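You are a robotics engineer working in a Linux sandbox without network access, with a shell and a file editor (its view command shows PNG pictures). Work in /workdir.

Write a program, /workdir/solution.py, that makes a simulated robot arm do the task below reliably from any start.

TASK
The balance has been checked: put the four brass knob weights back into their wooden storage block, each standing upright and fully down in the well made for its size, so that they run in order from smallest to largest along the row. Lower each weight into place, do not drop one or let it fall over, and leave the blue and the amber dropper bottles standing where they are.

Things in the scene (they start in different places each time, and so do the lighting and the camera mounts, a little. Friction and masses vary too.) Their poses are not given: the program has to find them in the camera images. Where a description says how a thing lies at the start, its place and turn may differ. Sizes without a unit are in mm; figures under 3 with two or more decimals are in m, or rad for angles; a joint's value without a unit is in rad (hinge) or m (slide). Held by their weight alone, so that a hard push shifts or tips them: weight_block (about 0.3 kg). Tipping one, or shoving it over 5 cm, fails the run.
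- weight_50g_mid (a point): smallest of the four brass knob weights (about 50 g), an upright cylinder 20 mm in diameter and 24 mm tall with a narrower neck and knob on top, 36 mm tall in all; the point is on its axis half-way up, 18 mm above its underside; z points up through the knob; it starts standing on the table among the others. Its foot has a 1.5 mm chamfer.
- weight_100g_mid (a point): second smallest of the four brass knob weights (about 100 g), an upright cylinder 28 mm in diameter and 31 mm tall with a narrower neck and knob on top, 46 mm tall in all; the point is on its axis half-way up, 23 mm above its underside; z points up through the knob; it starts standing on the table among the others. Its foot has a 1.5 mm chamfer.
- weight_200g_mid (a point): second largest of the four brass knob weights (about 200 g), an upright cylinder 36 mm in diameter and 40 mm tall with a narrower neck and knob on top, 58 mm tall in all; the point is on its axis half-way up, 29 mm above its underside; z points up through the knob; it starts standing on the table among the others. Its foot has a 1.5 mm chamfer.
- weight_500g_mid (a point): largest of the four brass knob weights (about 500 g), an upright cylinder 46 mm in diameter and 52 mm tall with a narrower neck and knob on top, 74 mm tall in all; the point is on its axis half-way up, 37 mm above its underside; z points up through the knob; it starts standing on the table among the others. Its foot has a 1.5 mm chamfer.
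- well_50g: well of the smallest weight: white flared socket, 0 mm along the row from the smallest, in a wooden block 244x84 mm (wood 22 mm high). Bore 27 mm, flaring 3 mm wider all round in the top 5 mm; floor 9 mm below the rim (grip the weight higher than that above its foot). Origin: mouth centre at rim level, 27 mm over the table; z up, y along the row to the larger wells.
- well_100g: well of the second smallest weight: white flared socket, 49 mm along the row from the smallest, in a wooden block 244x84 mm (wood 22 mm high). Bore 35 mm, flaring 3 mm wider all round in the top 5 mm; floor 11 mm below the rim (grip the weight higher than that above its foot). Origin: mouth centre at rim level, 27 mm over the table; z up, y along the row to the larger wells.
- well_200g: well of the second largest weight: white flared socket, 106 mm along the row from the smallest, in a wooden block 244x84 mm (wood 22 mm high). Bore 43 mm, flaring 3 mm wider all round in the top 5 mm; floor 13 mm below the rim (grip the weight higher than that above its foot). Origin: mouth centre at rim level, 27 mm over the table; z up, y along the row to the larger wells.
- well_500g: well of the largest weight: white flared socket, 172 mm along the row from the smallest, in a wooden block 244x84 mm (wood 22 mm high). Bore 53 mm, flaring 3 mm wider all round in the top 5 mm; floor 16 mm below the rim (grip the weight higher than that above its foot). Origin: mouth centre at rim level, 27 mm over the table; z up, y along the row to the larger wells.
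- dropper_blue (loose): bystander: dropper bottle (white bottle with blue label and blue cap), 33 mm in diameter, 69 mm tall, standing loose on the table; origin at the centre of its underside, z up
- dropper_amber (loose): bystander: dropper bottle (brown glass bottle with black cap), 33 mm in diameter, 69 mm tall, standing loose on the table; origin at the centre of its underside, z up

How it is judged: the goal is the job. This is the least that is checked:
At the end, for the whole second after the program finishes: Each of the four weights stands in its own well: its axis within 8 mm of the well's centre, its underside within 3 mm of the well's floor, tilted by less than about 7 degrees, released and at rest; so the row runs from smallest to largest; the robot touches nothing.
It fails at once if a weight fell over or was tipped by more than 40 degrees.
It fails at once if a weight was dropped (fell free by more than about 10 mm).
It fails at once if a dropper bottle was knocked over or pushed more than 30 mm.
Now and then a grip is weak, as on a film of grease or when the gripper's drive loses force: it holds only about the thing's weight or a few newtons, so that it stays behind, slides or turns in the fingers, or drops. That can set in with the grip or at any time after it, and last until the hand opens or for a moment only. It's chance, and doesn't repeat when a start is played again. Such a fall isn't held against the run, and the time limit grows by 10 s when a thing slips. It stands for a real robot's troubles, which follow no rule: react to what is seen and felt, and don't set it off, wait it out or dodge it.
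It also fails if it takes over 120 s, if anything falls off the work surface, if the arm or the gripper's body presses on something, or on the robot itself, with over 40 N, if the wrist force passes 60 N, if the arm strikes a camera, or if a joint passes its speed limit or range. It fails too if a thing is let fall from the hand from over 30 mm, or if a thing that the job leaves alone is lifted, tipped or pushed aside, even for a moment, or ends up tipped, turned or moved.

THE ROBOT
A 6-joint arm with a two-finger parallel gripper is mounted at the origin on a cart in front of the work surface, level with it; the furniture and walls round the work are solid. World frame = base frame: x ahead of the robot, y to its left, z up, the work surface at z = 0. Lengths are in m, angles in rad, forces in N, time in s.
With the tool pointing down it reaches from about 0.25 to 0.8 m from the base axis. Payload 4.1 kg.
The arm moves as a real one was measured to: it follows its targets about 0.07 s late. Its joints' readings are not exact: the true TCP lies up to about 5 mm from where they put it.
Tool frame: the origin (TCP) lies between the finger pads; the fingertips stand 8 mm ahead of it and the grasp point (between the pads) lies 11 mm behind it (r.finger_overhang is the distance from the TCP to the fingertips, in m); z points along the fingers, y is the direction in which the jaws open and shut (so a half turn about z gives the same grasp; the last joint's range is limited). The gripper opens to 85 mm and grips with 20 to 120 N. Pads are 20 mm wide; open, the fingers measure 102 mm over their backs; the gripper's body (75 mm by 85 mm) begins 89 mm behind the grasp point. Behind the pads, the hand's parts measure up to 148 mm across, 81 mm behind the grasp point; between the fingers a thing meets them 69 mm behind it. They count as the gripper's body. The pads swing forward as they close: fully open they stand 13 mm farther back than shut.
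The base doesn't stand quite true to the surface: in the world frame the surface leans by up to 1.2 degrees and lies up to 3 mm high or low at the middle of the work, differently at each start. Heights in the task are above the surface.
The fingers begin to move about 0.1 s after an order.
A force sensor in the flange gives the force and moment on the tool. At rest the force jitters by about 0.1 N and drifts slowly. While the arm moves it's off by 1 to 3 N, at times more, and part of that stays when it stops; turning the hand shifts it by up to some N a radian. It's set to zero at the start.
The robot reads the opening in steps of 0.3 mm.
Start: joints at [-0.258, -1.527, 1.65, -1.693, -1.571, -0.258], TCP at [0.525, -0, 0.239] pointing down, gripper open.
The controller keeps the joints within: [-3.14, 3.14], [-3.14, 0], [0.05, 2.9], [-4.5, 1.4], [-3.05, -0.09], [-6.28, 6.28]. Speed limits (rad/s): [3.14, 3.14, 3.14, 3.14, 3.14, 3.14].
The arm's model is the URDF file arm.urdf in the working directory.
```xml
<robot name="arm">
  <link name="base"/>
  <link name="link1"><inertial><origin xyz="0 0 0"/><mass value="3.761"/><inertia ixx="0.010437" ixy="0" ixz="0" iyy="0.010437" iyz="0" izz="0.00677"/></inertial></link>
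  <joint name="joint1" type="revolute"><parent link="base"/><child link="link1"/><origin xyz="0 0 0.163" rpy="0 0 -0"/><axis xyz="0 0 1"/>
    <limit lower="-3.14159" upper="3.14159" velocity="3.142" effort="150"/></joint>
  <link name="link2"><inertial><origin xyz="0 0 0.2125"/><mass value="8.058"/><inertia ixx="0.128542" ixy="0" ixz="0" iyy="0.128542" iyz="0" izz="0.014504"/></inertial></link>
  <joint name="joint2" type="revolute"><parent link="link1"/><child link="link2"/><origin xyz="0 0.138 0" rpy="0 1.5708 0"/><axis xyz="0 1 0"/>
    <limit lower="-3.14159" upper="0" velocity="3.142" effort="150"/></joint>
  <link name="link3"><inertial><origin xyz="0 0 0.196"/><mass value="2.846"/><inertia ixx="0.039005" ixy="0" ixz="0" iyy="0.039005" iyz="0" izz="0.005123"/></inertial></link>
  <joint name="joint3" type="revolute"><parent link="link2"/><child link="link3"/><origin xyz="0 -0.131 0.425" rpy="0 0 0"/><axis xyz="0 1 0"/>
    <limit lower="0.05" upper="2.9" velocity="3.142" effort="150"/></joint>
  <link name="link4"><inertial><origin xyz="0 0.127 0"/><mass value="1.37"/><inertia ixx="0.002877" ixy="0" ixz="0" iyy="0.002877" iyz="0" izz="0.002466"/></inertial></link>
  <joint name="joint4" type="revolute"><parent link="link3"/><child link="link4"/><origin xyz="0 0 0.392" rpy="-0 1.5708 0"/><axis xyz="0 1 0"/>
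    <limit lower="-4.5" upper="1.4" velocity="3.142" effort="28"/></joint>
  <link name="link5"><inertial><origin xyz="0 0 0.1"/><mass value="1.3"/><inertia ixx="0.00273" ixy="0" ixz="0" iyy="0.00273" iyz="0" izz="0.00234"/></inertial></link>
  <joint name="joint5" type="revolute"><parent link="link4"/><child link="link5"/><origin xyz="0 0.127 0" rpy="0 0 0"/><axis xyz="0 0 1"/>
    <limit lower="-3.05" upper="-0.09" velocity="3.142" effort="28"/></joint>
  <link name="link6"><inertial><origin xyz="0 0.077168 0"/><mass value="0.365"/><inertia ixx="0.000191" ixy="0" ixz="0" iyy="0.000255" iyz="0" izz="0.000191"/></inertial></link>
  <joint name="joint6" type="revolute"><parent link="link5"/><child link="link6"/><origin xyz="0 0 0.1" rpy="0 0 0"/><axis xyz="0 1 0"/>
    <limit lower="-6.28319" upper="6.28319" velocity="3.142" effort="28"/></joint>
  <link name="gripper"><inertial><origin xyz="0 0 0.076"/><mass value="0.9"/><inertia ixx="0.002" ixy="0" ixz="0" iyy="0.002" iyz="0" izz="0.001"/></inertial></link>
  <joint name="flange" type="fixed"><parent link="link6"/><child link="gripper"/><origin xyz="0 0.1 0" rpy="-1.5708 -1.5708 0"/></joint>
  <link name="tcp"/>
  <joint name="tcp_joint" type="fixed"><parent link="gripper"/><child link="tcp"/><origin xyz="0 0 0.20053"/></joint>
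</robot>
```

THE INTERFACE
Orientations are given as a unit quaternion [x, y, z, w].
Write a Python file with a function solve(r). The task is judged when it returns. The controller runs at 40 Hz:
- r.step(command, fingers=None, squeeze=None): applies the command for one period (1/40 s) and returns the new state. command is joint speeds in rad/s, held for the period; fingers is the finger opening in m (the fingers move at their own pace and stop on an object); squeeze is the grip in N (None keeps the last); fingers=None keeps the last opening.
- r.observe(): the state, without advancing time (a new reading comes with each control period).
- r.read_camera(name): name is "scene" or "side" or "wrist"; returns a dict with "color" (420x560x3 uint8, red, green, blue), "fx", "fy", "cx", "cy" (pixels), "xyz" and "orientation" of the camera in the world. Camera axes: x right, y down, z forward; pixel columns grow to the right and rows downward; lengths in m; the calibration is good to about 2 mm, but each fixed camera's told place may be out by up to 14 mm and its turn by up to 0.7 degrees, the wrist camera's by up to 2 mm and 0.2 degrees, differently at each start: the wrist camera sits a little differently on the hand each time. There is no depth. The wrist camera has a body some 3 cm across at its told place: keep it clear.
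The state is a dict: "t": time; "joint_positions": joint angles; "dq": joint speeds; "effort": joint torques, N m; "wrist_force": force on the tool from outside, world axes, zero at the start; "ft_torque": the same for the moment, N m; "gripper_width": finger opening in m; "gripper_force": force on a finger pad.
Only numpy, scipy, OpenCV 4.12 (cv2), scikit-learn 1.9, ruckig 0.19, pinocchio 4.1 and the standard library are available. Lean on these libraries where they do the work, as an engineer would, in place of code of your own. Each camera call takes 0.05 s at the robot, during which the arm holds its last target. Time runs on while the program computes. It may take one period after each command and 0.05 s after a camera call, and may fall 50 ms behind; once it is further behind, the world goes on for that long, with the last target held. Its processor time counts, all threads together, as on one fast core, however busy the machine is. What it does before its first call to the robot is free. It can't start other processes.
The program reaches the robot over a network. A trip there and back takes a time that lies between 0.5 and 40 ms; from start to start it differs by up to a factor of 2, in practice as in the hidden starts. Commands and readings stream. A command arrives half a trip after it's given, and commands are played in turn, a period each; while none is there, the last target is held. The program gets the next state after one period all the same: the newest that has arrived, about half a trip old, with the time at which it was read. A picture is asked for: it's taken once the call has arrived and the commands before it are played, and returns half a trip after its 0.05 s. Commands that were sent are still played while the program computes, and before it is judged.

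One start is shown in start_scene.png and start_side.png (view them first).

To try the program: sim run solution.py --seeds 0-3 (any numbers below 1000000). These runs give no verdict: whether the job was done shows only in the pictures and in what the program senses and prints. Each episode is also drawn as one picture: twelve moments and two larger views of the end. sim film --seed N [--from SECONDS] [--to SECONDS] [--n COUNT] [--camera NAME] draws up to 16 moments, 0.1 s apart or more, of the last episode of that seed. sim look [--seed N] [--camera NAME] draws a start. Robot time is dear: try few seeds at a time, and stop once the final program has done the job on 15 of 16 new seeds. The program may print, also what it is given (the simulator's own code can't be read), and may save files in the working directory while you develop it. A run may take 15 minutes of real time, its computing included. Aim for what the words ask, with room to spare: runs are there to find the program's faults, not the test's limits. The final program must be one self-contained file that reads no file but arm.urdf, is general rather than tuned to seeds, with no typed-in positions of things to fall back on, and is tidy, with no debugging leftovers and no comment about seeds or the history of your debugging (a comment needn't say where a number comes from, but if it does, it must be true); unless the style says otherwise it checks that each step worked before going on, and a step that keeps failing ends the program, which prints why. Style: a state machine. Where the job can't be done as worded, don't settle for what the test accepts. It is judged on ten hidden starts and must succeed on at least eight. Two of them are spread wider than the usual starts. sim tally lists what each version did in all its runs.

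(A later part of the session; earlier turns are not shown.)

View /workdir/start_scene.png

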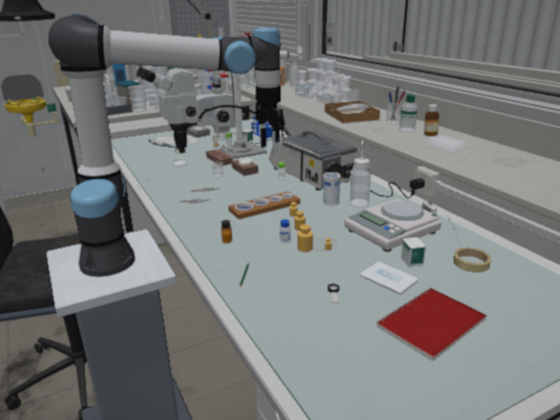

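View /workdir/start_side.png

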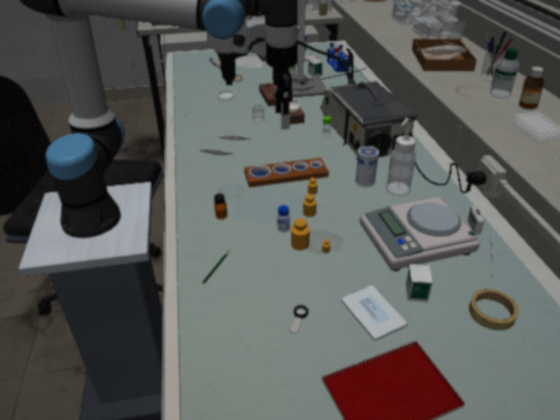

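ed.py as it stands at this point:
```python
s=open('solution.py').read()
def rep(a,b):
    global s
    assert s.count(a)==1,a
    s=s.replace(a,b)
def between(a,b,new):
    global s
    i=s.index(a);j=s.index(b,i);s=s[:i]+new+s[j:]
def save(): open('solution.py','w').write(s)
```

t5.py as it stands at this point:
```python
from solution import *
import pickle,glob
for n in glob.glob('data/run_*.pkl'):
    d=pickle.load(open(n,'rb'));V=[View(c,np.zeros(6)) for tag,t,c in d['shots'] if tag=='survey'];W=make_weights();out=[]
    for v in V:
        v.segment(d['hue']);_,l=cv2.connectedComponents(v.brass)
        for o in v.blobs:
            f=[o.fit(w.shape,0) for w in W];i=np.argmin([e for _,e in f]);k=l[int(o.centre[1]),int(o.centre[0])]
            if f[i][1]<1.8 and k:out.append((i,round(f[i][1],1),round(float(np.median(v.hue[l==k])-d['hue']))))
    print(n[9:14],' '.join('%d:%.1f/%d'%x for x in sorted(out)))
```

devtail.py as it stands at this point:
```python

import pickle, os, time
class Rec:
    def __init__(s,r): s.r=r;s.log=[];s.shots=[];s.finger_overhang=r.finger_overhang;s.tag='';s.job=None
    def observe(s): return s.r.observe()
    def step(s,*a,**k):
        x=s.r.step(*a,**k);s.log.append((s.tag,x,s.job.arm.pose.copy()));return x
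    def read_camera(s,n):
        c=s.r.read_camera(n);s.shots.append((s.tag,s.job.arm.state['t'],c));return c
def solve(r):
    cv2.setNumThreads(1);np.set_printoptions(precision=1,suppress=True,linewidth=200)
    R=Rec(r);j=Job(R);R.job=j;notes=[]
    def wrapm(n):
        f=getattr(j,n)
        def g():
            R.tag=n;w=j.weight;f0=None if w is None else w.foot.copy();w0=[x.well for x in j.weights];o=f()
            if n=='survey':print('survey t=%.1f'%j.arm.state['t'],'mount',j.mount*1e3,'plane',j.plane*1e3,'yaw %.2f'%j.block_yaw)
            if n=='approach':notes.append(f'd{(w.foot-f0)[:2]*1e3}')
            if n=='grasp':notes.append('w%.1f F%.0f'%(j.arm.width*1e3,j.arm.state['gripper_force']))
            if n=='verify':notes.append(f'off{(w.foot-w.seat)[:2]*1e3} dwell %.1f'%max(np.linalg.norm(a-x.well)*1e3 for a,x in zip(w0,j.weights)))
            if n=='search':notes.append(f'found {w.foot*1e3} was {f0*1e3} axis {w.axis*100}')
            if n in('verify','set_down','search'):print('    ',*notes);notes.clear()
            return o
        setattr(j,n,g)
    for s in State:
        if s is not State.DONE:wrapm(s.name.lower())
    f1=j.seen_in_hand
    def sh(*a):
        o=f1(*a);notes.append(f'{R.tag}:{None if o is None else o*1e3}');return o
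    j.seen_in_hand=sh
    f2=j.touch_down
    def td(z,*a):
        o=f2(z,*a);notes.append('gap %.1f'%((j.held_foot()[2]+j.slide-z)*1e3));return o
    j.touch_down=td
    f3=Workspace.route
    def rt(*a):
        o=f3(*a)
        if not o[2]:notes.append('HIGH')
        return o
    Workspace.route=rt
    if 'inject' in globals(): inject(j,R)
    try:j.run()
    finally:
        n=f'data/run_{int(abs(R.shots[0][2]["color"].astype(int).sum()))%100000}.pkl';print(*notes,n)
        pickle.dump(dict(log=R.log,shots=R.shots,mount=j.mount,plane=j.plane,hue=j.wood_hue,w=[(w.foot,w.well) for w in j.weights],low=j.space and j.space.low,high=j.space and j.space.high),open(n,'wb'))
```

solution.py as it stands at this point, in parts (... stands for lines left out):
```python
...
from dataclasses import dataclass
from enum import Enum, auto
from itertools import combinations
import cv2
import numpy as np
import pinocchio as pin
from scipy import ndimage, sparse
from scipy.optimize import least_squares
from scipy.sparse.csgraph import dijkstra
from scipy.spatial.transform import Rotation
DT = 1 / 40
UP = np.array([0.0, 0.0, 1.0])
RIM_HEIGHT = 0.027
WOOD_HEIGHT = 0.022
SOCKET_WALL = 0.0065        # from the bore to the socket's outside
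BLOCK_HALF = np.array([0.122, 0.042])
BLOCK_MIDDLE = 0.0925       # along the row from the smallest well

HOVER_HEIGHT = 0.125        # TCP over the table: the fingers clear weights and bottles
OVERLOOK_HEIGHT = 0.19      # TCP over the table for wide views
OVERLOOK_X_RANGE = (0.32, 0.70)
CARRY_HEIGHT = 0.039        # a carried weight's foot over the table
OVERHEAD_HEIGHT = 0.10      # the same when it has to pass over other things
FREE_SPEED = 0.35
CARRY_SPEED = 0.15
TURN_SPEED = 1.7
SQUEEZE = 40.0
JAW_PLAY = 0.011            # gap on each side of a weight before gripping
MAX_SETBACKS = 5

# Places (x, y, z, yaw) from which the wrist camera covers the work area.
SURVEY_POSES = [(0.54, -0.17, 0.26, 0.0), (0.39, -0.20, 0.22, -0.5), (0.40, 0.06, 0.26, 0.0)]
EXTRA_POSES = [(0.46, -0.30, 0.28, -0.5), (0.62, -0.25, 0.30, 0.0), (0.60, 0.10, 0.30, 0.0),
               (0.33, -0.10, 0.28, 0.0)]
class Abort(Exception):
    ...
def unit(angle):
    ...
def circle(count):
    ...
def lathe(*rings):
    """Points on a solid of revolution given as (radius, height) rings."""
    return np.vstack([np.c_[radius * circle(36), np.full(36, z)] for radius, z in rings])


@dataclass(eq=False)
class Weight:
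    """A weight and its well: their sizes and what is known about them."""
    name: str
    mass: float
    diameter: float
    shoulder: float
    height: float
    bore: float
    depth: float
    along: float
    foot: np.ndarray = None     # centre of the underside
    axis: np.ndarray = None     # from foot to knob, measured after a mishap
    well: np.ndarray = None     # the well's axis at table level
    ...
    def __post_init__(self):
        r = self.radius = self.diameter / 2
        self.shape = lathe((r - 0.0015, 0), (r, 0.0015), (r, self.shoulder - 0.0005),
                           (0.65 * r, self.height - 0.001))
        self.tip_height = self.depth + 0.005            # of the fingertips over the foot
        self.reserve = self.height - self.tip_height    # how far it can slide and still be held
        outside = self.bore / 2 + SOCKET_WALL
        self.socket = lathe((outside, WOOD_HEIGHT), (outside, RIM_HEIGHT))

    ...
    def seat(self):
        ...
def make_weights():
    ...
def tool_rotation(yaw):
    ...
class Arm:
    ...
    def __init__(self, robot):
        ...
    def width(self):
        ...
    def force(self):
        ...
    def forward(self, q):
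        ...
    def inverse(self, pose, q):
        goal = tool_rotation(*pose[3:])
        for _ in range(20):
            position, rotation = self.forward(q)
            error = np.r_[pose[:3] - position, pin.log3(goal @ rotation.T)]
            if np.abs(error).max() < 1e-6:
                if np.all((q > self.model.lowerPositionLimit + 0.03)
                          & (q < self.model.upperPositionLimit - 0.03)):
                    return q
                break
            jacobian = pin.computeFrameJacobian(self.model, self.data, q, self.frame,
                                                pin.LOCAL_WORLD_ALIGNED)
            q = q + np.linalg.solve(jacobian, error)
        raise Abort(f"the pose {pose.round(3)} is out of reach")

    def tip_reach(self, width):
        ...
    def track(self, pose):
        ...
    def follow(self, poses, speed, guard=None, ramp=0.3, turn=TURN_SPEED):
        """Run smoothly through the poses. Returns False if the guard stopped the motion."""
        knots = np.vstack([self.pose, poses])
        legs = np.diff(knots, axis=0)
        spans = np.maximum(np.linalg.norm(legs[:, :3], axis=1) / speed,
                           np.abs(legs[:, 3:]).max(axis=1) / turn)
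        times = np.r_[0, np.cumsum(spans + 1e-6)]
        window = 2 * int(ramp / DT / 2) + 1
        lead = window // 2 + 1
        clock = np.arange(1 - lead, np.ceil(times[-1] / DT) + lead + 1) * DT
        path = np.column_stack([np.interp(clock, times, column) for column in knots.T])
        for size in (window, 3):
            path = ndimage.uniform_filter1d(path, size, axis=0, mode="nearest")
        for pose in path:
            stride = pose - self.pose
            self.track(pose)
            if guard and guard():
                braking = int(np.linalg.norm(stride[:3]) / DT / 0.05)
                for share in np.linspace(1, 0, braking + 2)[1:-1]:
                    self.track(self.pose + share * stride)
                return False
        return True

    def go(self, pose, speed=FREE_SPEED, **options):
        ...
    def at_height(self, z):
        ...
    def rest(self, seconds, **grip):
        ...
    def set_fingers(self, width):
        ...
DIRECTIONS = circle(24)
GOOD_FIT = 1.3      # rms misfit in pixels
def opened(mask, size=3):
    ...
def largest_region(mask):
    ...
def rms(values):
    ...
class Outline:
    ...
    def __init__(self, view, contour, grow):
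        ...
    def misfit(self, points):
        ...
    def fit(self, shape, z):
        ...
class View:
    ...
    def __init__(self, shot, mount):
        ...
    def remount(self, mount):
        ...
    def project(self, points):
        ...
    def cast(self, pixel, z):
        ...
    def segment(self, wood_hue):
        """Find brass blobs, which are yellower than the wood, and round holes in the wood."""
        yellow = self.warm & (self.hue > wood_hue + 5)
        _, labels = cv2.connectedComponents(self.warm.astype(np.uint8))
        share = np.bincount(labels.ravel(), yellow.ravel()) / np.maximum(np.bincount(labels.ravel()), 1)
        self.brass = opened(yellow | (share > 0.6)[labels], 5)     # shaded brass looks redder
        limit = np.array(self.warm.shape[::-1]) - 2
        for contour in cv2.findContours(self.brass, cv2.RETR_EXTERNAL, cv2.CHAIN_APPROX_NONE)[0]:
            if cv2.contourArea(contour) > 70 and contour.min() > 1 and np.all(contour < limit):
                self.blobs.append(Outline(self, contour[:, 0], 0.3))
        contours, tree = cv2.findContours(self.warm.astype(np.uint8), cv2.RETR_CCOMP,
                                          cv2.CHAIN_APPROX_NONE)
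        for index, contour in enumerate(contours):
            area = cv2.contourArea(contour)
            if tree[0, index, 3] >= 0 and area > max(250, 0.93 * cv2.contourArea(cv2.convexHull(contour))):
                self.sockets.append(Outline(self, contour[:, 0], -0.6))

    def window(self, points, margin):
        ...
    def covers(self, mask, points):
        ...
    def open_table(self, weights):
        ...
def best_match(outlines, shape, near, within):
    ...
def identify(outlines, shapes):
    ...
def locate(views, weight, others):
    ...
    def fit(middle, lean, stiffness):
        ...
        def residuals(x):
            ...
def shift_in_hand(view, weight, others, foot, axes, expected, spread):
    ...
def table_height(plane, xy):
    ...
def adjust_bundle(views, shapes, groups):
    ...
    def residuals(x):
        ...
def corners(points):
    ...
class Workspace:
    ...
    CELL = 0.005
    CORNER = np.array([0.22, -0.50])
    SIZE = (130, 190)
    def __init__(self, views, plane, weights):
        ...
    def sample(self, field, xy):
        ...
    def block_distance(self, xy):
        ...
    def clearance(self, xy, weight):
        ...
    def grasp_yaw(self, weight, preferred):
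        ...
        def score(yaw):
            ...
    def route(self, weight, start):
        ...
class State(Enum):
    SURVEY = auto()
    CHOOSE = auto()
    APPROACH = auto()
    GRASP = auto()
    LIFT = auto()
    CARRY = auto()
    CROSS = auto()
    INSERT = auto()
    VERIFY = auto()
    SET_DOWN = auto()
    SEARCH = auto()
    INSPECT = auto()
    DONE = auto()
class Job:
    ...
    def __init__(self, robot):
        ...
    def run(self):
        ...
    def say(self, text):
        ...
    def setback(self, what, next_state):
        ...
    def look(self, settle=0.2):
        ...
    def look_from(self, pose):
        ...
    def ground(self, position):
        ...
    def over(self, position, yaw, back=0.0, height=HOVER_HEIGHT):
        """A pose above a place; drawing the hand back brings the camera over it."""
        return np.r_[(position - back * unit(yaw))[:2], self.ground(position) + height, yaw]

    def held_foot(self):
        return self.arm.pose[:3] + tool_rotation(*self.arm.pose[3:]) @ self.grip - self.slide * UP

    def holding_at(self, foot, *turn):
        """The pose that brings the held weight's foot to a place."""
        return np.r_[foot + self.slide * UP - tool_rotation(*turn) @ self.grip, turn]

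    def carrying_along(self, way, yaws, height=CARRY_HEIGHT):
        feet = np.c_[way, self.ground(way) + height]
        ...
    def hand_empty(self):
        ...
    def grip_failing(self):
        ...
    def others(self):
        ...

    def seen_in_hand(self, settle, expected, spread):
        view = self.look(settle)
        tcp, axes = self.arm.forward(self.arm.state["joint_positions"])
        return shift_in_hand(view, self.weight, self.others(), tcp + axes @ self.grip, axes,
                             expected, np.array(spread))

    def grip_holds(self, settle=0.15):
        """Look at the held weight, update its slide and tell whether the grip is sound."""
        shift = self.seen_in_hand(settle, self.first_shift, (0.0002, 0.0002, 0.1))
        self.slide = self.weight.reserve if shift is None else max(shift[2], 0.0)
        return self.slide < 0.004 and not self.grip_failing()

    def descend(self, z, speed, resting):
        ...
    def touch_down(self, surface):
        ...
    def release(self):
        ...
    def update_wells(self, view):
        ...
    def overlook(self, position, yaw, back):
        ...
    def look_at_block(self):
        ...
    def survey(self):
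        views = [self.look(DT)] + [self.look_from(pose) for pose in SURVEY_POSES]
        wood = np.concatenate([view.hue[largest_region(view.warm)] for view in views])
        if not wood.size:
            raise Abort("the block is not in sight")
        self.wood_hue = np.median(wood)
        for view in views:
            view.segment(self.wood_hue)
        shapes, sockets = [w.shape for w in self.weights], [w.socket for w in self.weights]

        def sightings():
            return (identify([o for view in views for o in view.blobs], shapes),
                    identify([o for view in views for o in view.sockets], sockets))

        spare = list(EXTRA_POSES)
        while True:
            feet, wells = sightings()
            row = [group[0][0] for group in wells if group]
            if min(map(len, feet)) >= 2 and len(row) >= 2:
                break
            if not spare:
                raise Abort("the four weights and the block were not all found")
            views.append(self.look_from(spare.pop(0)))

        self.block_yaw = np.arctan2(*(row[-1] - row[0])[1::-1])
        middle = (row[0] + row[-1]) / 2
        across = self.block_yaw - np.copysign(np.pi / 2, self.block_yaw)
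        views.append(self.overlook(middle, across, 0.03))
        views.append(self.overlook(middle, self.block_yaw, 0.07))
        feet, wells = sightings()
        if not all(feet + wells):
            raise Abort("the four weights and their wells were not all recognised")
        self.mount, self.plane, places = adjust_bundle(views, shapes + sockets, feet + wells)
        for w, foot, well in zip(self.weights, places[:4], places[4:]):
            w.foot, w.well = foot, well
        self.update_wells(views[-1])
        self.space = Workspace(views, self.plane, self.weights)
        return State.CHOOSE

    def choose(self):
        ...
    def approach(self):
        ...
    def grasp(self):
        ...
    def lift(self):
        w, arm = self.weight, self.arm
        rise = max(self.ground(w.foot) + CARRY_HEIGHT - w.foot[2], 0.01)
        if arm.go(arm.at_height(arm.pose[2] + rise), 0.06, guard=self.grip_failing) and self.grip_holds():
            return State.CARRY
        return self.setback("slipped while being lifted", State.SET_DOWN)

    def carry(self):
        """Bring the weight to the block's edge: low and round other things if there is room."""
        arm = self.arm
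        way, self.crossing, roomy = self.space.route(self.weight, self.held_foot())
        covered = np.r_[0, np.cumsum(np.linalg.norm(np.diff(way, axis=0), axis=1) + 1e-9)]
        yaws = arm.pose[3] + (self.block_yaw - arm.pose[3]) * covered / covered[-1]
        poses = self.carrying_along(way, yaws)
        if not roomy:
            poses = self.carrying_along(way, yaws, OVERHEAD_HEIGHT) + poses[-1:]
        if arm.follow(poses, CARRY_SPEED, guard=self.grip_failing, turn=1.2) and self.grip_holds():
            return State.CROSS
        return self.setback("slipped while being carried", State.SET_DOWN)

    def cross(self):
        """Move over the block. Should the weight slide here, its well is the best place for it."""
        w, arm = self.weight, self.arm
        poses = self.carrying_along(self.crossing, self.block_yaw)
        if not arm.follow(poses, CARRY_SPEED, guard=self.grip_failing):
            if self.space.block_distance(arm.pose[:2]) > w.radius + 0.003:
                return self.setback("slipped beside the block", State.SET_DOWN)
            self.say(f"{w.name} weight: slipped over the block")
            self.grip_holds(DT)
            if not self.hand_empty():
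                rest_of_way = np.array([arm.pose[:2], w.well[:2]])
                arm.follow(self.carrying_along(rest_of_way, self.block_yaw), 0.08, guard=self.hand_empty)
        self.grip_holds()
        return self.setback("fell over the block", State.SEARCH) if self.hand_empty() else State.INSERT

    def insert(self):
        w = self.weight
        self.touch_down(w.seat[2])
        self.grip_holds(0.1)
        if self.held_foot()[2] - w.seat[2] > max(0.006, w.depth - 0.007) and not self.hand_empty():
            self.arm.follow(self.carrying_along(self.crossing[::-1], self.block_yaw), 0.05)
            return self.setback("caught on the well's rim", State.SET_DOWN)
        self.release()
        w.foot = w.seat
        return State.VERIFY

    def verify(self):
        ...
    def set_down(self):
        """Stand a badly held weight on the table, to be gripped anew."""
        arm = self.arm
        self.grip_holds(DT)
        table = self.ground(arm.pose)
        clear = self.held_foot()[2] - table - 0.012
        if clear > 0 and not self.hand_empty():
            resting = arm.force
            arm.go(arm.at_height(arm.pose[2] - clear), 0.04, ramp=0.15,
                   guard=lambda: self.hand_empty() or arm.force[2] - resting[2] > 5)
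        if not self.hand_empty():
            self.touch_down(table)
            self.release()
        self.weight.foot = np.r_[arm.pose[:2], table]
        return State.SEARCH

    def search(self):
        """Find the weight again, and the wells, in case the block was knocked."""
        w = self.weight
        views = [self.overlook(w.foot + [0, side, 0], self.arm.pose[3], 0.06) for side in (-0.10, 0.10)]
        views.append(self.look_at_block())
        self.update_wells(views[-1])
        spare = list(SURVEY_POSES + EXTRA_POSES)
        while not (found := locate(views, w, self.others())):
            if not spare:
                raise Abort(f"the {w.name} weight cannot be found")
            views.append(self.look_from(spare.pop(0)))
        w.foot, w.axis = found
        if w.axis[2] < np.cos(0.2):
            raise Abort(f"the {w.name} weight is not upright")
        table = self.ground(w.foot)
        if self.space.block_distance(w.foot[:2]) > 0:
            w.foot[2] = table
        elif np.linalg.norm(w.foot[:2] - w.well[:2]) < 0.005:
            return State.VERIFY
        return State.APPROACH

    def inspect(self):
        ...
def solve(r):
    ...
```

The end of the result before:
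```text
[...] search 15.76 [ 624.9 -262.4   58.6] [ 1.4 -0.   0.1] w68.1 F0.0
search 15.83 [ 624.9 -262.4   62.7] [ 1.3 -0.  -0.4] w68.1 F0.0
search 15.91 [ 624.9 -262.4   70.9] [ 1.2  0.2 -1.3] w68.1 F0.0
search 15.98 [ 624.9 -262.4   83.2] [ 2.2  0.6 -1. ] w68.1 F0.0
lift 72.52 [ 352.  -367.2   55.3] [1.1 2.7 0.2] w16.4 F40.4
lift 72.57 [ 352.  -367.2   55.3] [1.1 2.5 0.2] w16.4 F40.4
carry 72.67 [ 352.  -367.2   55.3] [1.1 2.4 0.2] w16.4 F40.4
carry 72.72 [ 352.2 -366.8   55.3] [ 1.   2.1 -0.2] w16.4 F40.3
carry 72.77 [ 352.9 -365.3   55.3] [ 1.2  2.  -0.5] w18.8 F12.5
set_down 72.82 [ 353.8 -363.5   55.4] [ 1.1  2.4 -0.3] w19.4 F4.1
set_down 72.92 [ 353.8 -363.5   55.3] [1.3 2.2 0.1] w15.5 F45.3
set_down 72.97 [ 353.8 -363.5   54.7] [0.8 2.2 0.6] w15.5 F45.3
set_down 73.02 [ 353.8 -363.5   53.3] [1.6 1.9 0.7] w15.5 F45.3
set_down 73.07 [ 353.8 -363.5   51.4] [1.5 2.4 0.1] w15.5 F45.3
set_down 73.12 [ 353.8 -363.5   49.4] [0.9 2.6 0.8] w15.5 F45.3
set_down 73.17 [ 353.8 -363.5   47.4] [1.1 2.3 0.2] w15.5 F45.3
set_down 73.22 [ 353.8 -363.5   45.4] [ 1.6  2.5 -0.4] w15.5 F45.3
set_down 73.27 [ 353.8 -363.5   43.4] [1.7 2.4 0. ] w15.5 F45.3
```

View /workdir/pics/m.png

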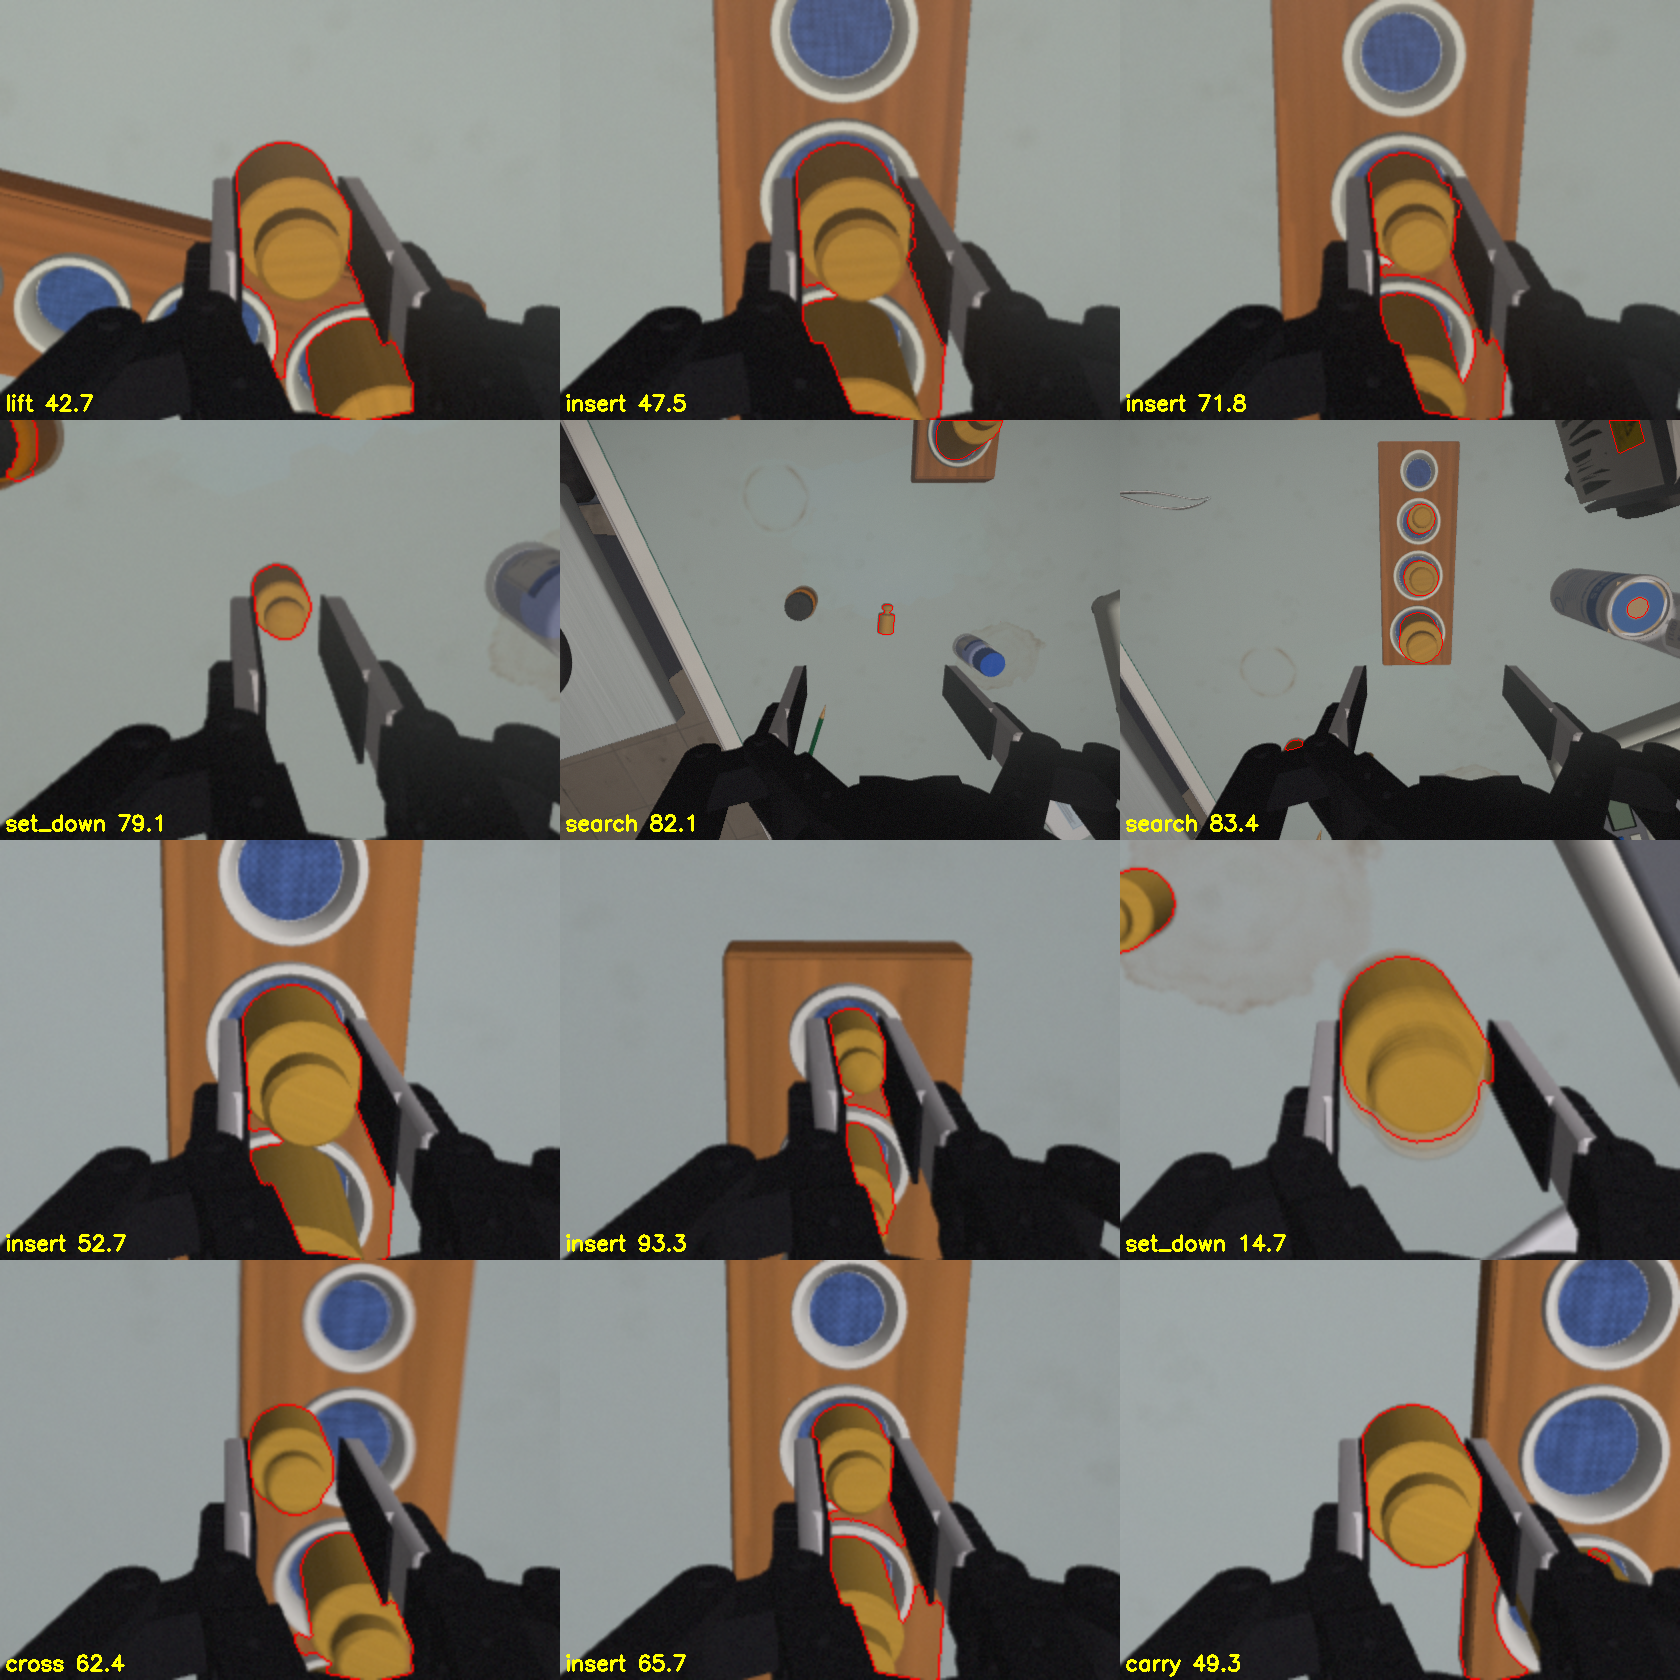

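```bash
cd /workdir; cat > e4.py <<'E'
from ed import *
between("        yellow = self.warm &","        limit = np.array(self.warm","        self.brass = opened(self.warm & (self.hue > wood_hue + 5), 5)\n")
rep("CARRY_SPEED = 0.15\n","")
rep("        outside = self.bore","        self.speed = 0.65 * np.sqrt(self.diameter)      # carrying pace: small ones topple sooner\n        outside = self.bore")
rep("poses, CARRY_SPEED, guard=self.grip_failing, turn","poses, self.weight.speed, guard=self.grip_failing, turn")
rep("poses, CARRY_SPEED, guard","poses, w.speed, guard")
between("        arm = self.arm\n        self.grip_holds(DT)","        self.weight.foot = np.r_",'''        arm = self.arm
        self.grip_holds()
        table, resting = self.ground(arm.pose), arm.force
        quick = max(self.held_foot()[2] - table - 0.012, 0.0)
        if arm.go(arm.at_height(arm.pose[2] - quick), 0.03, ramp=0.1,
                  guard=lambda: self.hand_empty() or arm.force[2] - resting[2] > 5):
            self.touch_down(table)
        if not self.hand_empty():
            self.release()
''')
rep("            self.grip_holds(DT)\n","            self.grip_holds()\n")
rep("self.grip_holds(0.1)","self.grip_holds()")
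rep("def grip_holds(self, settle=0.15)","def grip_holds(self)")
rep("self.seen_in_hand(settle, self.first","self.seen_in_hand(0.15, self.first")
rep("row = [group[0][0] for group in wells if group]","row = [(group[0][0], w.along) for w, group in zip(self.weights, wells) if group]")
between("        self.block_yaw = np.arctan2","        across =",'''        (large, _), (small, along) = row[0], row[-1]
        self.block_yaw = np.arctan2(small[1] - large[1], small[0] - large[0])
        middle = small + (along - BLOCK_MIDDLE) * unit(self.block_yaw)
''')
rep('''self.overlook(middle, self.block_yaw, 0.07))
''','''self.overlook(middle, self.block_yaw, 0.07))
        views.append(self.look_from(self.over(middle, self.block_yaw, 0.09, HOVER_HEIGHT + 0.01)))
''')
rep('''        self.update_wells(views[-1])
        self.space''','''        if any(abs(np.linalg.norm(w.well - places[-1]) - w.along) > 0.008 for w in self.weights):
            raise Abort("the wells that were found are not spaced as in the block")
        self.update_wells(views[-1])
        self.space''')
between("    axis: np.ndarray","    well: np.ndarray","")
rep('''        w.foot, w.axis = found
        if w.axis[2] < np.cos(0.2):
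            raise Abort(f"the {w.name} weight is not upright")
        table = self.ground(w.foot)
''','''        w.foot, axis = found
        if axis[2] < np.cos(0.3):
            raise Abort(f"the {w.name} weight is not upright, and the program cannot right it")
''')
rep("w.foot[2] = table","w.foot[2] = self.ground(w.foot)")
rep("def holding_at(self, foot, *turn)","def holding_at(self, foot, yaw)")
rep("tool_rotation(*turn) @ self.grip, turn]","tool_rotation(yaw) @ self.grip, yaw]")
rep("tool_rotation(*self.arm.pose[3:])","tool_rotation(self.arm.pose[3])")
rep("tool_rotation(*pose[3:])","tool_rotation(pose[3])")
rep("np.abs(legs[:, 3:]).max(axis=1)","np.abs(legs[:, 3])")
save()
E
python3 e4.py; sed -i 's/ axis {w.axis\*100}//' devtail.py; python3 t5.py | grep -E "78199|77336|7885"; cat solution.py devtail.py > dev.py; sim run dev.py --seeds 100-107
```

```text
77336 0:0.4/14 0:0.4/14 0:0.6/14 1:0.2/14 1:0.4/14 1:0.5/14 2:0.6/13 2:0.6/14 2:0.6/14 2:0.7/13 2:1.6/14 2:1.7/14 3:0.5/15 3:0.7/14 3:0.8/13 3:1.3/14
78199 0:0.3/11 0:0.3/11 0:0.4/11 0:0.5/11 1:0.2/11 1:0.3/11 1:0.4/11 1:1.0/11 2:0.3/11 2:0.5/10 2:1.4/10 3:0.2/10 3:0.4/11 3:0.4/11 3:0.5/10 3:0.7/9 3:1.5/7
7885. 0:0.3/13 0:0.5/12 1:0.2/13 1:0.3/12 1:0.3/12 1:0.3/13 1:0.4/12 1:0.4/12 1:0.5/13 2:0.3/12 2:0.3/13 2:0.3/13 2:0.4/12 2:0.4/12 3:0.3/13 3:0.5/12 3:0.7/12
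seed 100: ran (65.15 s, 0.27 s of it while the program computed)
  peaks (forces smoothed over 0.04 s; joint_speed as a share of its limit): {'wrist_N': 8.19, 'joint_speed': 0.68}
  printed:
    survey t=6.7 mount [ 2.  -4.  -0.2 -6.2 -4.6  9.3] plane [ -2.6 -12.8   1.4] yaw 1.85
    [ 18.1 s] 500 g weight stored
         d[-0.8  1.5] grasp:[ 0.9  0.9 -0. ] w43.8 F43 lift:[ 1.   0.9 -0.3] carry:[ 1.   0.9 -0.4] cross:[ 1.1  0.9 -0.5] gap 0.2 insert:[ 1.2  0.9 -0.6] off[0.9 0.8] dwell 0.2
    [ 31.2 s] 200 g weight stored
         d[0.3 0.4] grasp:[1.1 1.  0. ] w33.2 F41 lift:[1.1 1.  0.1] carry:[ 1.2  1.2 -0.5] cross:[ 1.2  1.  -1. ] gap -0.2 insert:[ 1.9  1.1 -4.7] off[0.9 0.8] dwell 0.4
    [ 45.6 s] 100 g weight stored
         d[-0.1  0.6] grasp:[1. 1. 0.] w24.7 F42 lift:[1.  1.  0.3] carry:[ 1.   1.1 -0. ] cross:[ 1.   1.1 -0.8] gap -0.8 insert:[ 1.1  1.  -1.1] off[1.2 0.6] dwell 0.3
    [ 62.8 s] 50 g weight stored
         d[0.4 0.9] grasp:[1.2 1.2 0. ] w16.1 F41 lift:[1.1 1.2 0.4] carry:[1.1 1.2 0.2] cross:[ 1.2  1.2 -0.7] gap -1.2 insert:[ 1.2  1.2 -0.4] off[1.  1.3] dwell 0.0
    [ 63.8 s] all four weights stand in their wells
    data/run_17938.pkl
seed 101: ran (66.86 s, 0.34 s of it while the program computed)
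  peaks (forces smoothed over 0.04 s; joint_speed as a share of its limit): {'wrist_N': 8.26, 'joint_speed': 0.6}
  printed:
    survey t=6.6 mount [ 1.2 -3.9 -0.2 -4.5 -4.2 14.3] plane [ -2.8  20.6 -10.3] yaw -0.96
    [ 19.8 s] 500 g weight stored
         d[-0.7  0.1] grasp:[-0.7  0.3 -0. ] w43.8 F43 lift:[ 0.   0.1 -1.2] carry:[ 0.   0.1 -1.2] cross:[ 0.   0.1 -1.2] gap 2.2 insert:[ 0.1  0.1 -1.4] off[-0.9  0.5] dwell 0.1
    [ 31.4 s] 200 g weight stored
         d[-1.   0.1] grasp:[-0.4  0.3 -0. ] w33.2 F41 lift:[-0.3  0.3 -1. ] carry:[-0.3  0.3 -0.6] cross:[-0.3  0.4  0.2] gap 1.4 insert:[-0.3  0.3 -0.5] off[0.1 0.7] dwell 0.2
    [ 34.9 s] 100 g weight: slipped while being lifted
         d[-0.4 -0.2] grasp:[-0.4  0.3 -0. ] w24.7 F41 set_down:[-0.3  0.3 -0.6] gap -5.0
         found [ 495.8 -167.3   -2.2] was [ 495.2 -167.1   -2.2]
    [ 51.6 s] 100 g weight stored
         d[-0.4  0. ] grasp:[-0.5  0.4 -0. ] w24.7 F41 lift:[-0.4  0.4  0.2] carry:[-0.4  0.4  0.1] cross:[-0.4  0.5  0.9] gap 1.1 insert:[-0.4  0.4 -0.2] off[0.3 0.9] dwell 0.5
    [ 64.5 s] 50 g weight stored
         d[-0.8  0.6] grasp:[-0.1  0.5  0. ] w16.1 F42 lift:[-0.1  0.5  0.1] carry:[-0.1  0.5 -0.4] cross:[-0.1  0.6 -0.1] gap 1.2 insert:[-0.1  0.5 -0.3] off[0.3 0.5] dwell 0.0
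    [ 65.5 s] all four weights stand in their wells
    data/run_95805.pkl
seed 102: ran (64.47 s, 0.27 s of it while the program computed)
  peaks (forces smoothed over 0.04 s; joint_speed as a share of its limit): {'wrist_N': 8.9, 'joint_speed': 0.72}
  printed:
    survey t=7.0 mount [ 2.9 -0.2 -0.1 -1.9 -8.  11.4] plane [-4.2  6.1 12.6] yaw -2.82
    [ 19.5 s] 500 g weight stored
         d[-0.6  0.9] grasp:[ 0.7  0.9 -0. ] w43.8 F42 lift:[ 0.7  0.9 -0.1] carry:[ 0.7  0.9 -0.2] cross:[ 0.7  0.9 -0.2] gap 0.8 insert:[ 0.7  0.9 -0.2] off[-0.5  0.3] dwell 0.1
    [ 31.9 s] 200 g weight stored
         d[ 0.9 -0.2] grasp:[ 0.5  1.1 -0. ] w33.6 F40 lift:[ 0.5  1.  -0.1] carry:[ 0.6  1.1 -0.3] cross:[ 0.6  1.1 -0.4] gap -0.2 insert:[ 0.6  1.1 -0.6] off[-0.9  0.2] dwell 0.3
    [ 46.7 s] 100 g weight stored
         d[-0.1  0.1] grasp:[0.7 1.  0. ] w24.7 F42 lift:[0.7 1.  0.2] carry:[0.7 1.  0.1] cross:[ 0.7  1.  -0.1] gap 0.8 insert:[ 0.7  1.  -0.6] off[-0.8  0.5] dwell 0.4
    [ 62.1 s] 50 g weight stored
         d[-0.7  0.8] grasp:[0.8 1.1 0. ] w16.1 F41 lift:[0.7 1.1 0.5] carry:[0.7 1.1 0.3] cross:[ 0.7  1.1 -0. ] gap 1.4 insert:[0.7 1.1 0. ] off[-0.1  0.5] dwell 0.0
    [ 63.1 s] all four weights stand in their wells
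    data/run_65059.pkl
seed 103: ran (72.17 s, 0.21 s of it while the program computed)
  peaks (forces smoothed over 0.04 s; joint_speed as a share of its limit): {'wrist_N': 11.18, 'joint_speed': 0.61}
  printed:
    survey t=6.8 mount [ 0.8 -4.3 -0.2 -5.4 -4.8  9.1] plane [-4.   9.7  4. ] yaw 0.71
    [ 17.2 s] 500 g weight stored
         d[ 0.2 -0.4] grasp:[-0.1  0.6 -0. ] w44.1 F40 lift:[ 0.1  0.4 -1.1] carry:[ 0.3  0.5 -0.8] cross:[ 0.4  0.5 -0.9] gap 0.6 insert:[ 0.5  0.5 -1.1] off[-0.1 -0.5] dwell 0.2
    [ 31.9 s] 200 g weight stored
         d[-0.2  0.3] grasp:[ 0.4  0.8 -0. ] w33.6 F40 lift:[ 0.4  0.8 -0.2] carry:[ 0.5  0.8 -0.1] cross:[ 0.6  1.1 -0. ] gap -0.8 insert:[ 0.9  0.8 -1.3] off[1.7 0.1] dwell 0.6
    [ 35.7 s] 100 g weight: slipped while being lifted
         d[-1.5  0.2] grasp:[-0.3  0.6  0. ] w24.7 F41 set_down:[-0.3  0.7 -0.3] gap -5.0
         found [ 549. -235.   -5.] was [ 548.3 -234.7   -5. ]
    [ 55.4 s] 100 g weight stored
         d[-0.8 -0.2] grasp:[-0.3  0.6  0. ] w24.7 F41 lift:[-0.3  0.6  0.1] carry:[-0.3  0.6  0.1] cross:[-0.3  0.9  1. ] gap -0.5 insert:[-0.3  0.8 -1. ] off[ 1.2 -0.1] dwell 0.6
    [ 69.8 s] 50 g weight stored
         d[-1.6  0.6] grasp:[0.2 0.7 0. ] w16.1 F41 lift:[0.2 0.8 0.2] carry:[0.2 0.8 0.3] cross:[0.2 0.9 0. ] gap -0.5 insert:[ 0.2  0.8 -0.5] off[ 0.9 -0. ] dwell 0.0
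    [ 70.8 s] all four weights stand in their wells
    data/run_76531.pkl
seed 104: ran (63.41 s, 0.25 s of it while the program computed)
  peaks (forces smoothed over 0.04 s; joint_speed as a share of its limit): {'wrist_N': 10.06, 'joint_speed': 0.56}
  printed:
    survey t=6.7 mount [ 2.8 -2.  -0.1 -2.4 -6.6 11. ] plane [-1.1 -4.4 15.5] yaw 2.37
    [ 20.3 s] 500 g weight stored
         d[0.9 0.8] grasp:[ 0.1  1.2 -0. ] w43.8 F42 lift:[ 0.8  1.  -1.7] carry:[ 0.8  1.1 -1.9] cross:[ 1.   0.9 -2.1] gap -1.8 insert:[ 1.3  1.  -2.4] off[-0.4  1. ] dwell 0.3
    [ 32.3 s] 200 g weight stored
         d[-0.8  0.7] grasp:[0.8 0.7 0. ] w33.2 F42 lift:[0.8 0.7 0. ] carry:[ 0.9  1.  -0.8] cross:[ 1.   1.  -1.1] gap 0.0 insert:[ 2.7  0.8 -7.8] off[0.2 0.5] dwell 0.3
    [ 47.1 s] 100 g weight stored
         d[0.3 1.1] grasp:[0.7 0.9 0. ] w24.7 F42 lift:[0.6 0.9 0.1] carry:[ 0.7  0.9 -0. ] cross:[ 0.7  1.  -0.2] gap -1.2 insert:[ 0.8  0.9 -1.1] off[0.2 0.6] dwell 0.2
    [ 61.1 s] 50 g weight stored
         d[ 1.2 -0.6] grasp:[0.6 1.  0. ] w16.1 F41 lift:[0.6 1.  0.2] carry:[ 0.6  1.1 -0.1] cross:[ 0.6  1.1 -0. ] gap -1.8 insert:[ 0.6  1.1 -0.5] off[0. 1.] dwell 0.0
    [ 62.1 s] all four weights stand in their wells
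    data/run_41517.pkl
seed 105: ran (64.14 s, 0.26 s of it while the program computed)
  peaks (forces smoothed over 0.04 s; joint_speed as a share of its limit): {'wrist_N': 11.42, 'joint_speed': 0.59}
  printed:
    survey t=9.2 mount [-0.5 -2.5 -0.  -6.1 -4.3 13.8] plane [ 1.  -9.8 -2.8] yaw -1.51
    [ 25.1 s] 500 g weight stored
         d[-0.9 -0.9] grasp:[ 0.1 -0.   0. ] w43.8 F41 lift:[0.1 0.  0.2] carry:[0.1 0.  0.3] cross:[ 0.1 -0.   0.3] gap 1.7 insert:[0.1 0.  0.2] off[-0.  1.] dwell 0.2
    [ 37.4 s] 200 g weight stored
         d[-1.2  0.3] grasp:[0.4 0.2 0. ] w33.2 F42 lift:[0.4 0.2 0.1] carry:[ 0.4  0.2 -0.2] cross:[ 0.4  0.2 -0.4] gap 1.0 insert:[ 0.4  0.2 -0.5] off[0.4 0.5] dwell 0.4
    [ 51.3 s] 100 g weight stored
         d[-1.   0.6] grasp:[-0.2  0.1  0. ] w24.7 F42 lift:[-0.2  0.2  0.4] carry:[-0.2  0.2  0.4] cross:[-0.2  0.2 -0.1] gap 1.0 insert:[-0.2  0.2 -0.5] off[0.5 1.4] dwell 0.3
    [ 61.8 s] 50 g weight stored
         d[ 0.1 -0.7] grasp:[1.1 0.4 0. ] w16.1 F41 lift:[1.1 0.5 0.2] carry:[ 1.1  0.4 -0.6] cross:[ 1.1  0.5 -0.1] gap 0.4 insert:[ 1.1  0.4 -0.3] off[ 0.9 -0.2] dwell 0.0
    [ 62.8 s] all four weights stand in their wells
    data/run_77733.pkl
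seed 106: ran (64.27 s, 0.24 s of it while the program computed)
  peaks (forces smoothed over 0.04 s; joint_speed as a share of its limit): {'wrist_N': 10.62, 'joint_speed': 0.57}
  printed:
    survey t=9.3 mount [ 0.6 -2.  -0.  -4.9 -1.6  8.5] plane [ 0.3 11.4 11.1] yaw -1.78
    [ 25.1 s] 500 g weight stored
         d[-0.6  0.8] grasp:[-0.2  0.5  0. ] w43.8 F42 lift:[-0.2  0.5  0.2] carry:[-0.2  0.4  0.1] cross:[-0.2  0.4  0.1] gap 1.6 insert:[-0.2  0.4  0.2] off[0.  0.3] dwell 0.2
    [ 36.7 s] 200 g weight stored
         d[-0.4  0.2] grasp:[0.8 0.6 0. ] w33.2 F41 lift:[0.7 0.6 0.5] carry:[0.7 0.6 0.5] cross:[ 0.8  0.6 -0.4] gap 0.8 insert:[ 0.7  0.6 -0.4] off[ 0.1 -0.1] dwell 0.2
    [ 48.8 s] 100 g weight stored
         d[-0.7  0.5] grasp:[0.6 0.6 0. ] w24.7 F41 lift:[0.4 0.7 1. ] carry:[0.5 0.7 0.8] cross:[ 0.6  0.7 -0.1] gap 0.6 insert:[0.5 0.6 0.2] off[0.2 0. ] dwell 0.2
    [ 61.9 s] 50 g weight stored
         d[-0.7  0.4] grasp:[1.  0.5 0. ] w16.1 F42 lift:[0.9 0.6 0.9] carry:[0.9 0.5 0.3] cross:[1.  0.5 0. ] gap 0.7 insert:[1.  0.6 0.3] off[ 0.2 -0.3] dwell 0.0
    [ 62.9 s] all four weights stand in their wells
    data/run_998.pkl
seed 107: ran (66.02 s, 0.32 s of it while the program computed)
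  peaks (forces smoothed over 0.04 s; joint_speed as a share of its limit): {'wrist_N': 9.11, 'joint_speed': 0.56}
  printed:
    survey t=9.0 mount [ 1.8 -3.1 -0.2 -7.9 -4.8 14.2] plane [-3.1 -8.  -3.5] yaw -0.08
    [ 21.1 s] 500 g weight stored
         d[-0.3 -0.4] grasp:[ 0.1  1.  -0. ] w43.8 F42 lift:[ 0.2  1.1 -0.1] carry:[0.2 1.  0. ] cross:[0.2 1.  0. ] gap 0.1 insert:[ 0.2  1.  -0.1] off[-0.2 -0.4] dwell 0.2
    [ 34.5 s] 200 g weight stored
         d[-1.1  0.3] grasp:[-0.6  1.2 -0. ] w33.2 F42 lift:[-0.6  1.1 -0.1] carry:[-0.5  1.2 -0.1] cross:[-0.5  1.3  0.6] gap -0.5 insert:[-0.5  1.2 -0.4] off[ 0.7 -0.6] dwell 0.6
    [ 47.0 s] 100 g weight stored
         d[-0.1 -0.9] grasp:[-0.3  1.   0. ] w24.7 F41 lift:[-0.3  1.   0.2] carry:[-0.3  1.   0.5] cross:[-0.3  1.1 -0.1] gap -0.2 insert:[-0.3  1.1 -0.4] off[ 0.7 -0.6] dwell 0.6
    [ 63.7 s] 50 g weight stored
         d[-0.5 -0.6] grasp:[0.1 1.2 0. ] w16.1 F41 lift:[0.  1.2 0.3] carry:[0.  1.2 0.3] cross:[ 0.1  1.2 -0.2] gap -0.6 insert:[ 0.   1.2 -0.1] off[ 0.6 -0.4] dwell 0.0
    [ 64.7 s] all four weights stand in their wells
    data/run_94122.pkl
seed 100 drawn, picture: /workdir/pics/film_23_100.png
seed 101 drawn, picture: /workdir/pics/film_23_101.png
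seed 102 drawn, picture: /workdir/pics/film_23_102.png
seed 103 drawn, picture: /workdir/pics/film_23_103.png
seed 104 drawn, picture: /workdir/pics/film_23_104.png
seed 105 drawn, picture: /workdir/pics/film_23_105.png
seed 106 drawn, picture: /workdir/pics/film_23_106.png
seed 107 drawn, picture: /workdir/pics/film_23_107.png
8 run
```

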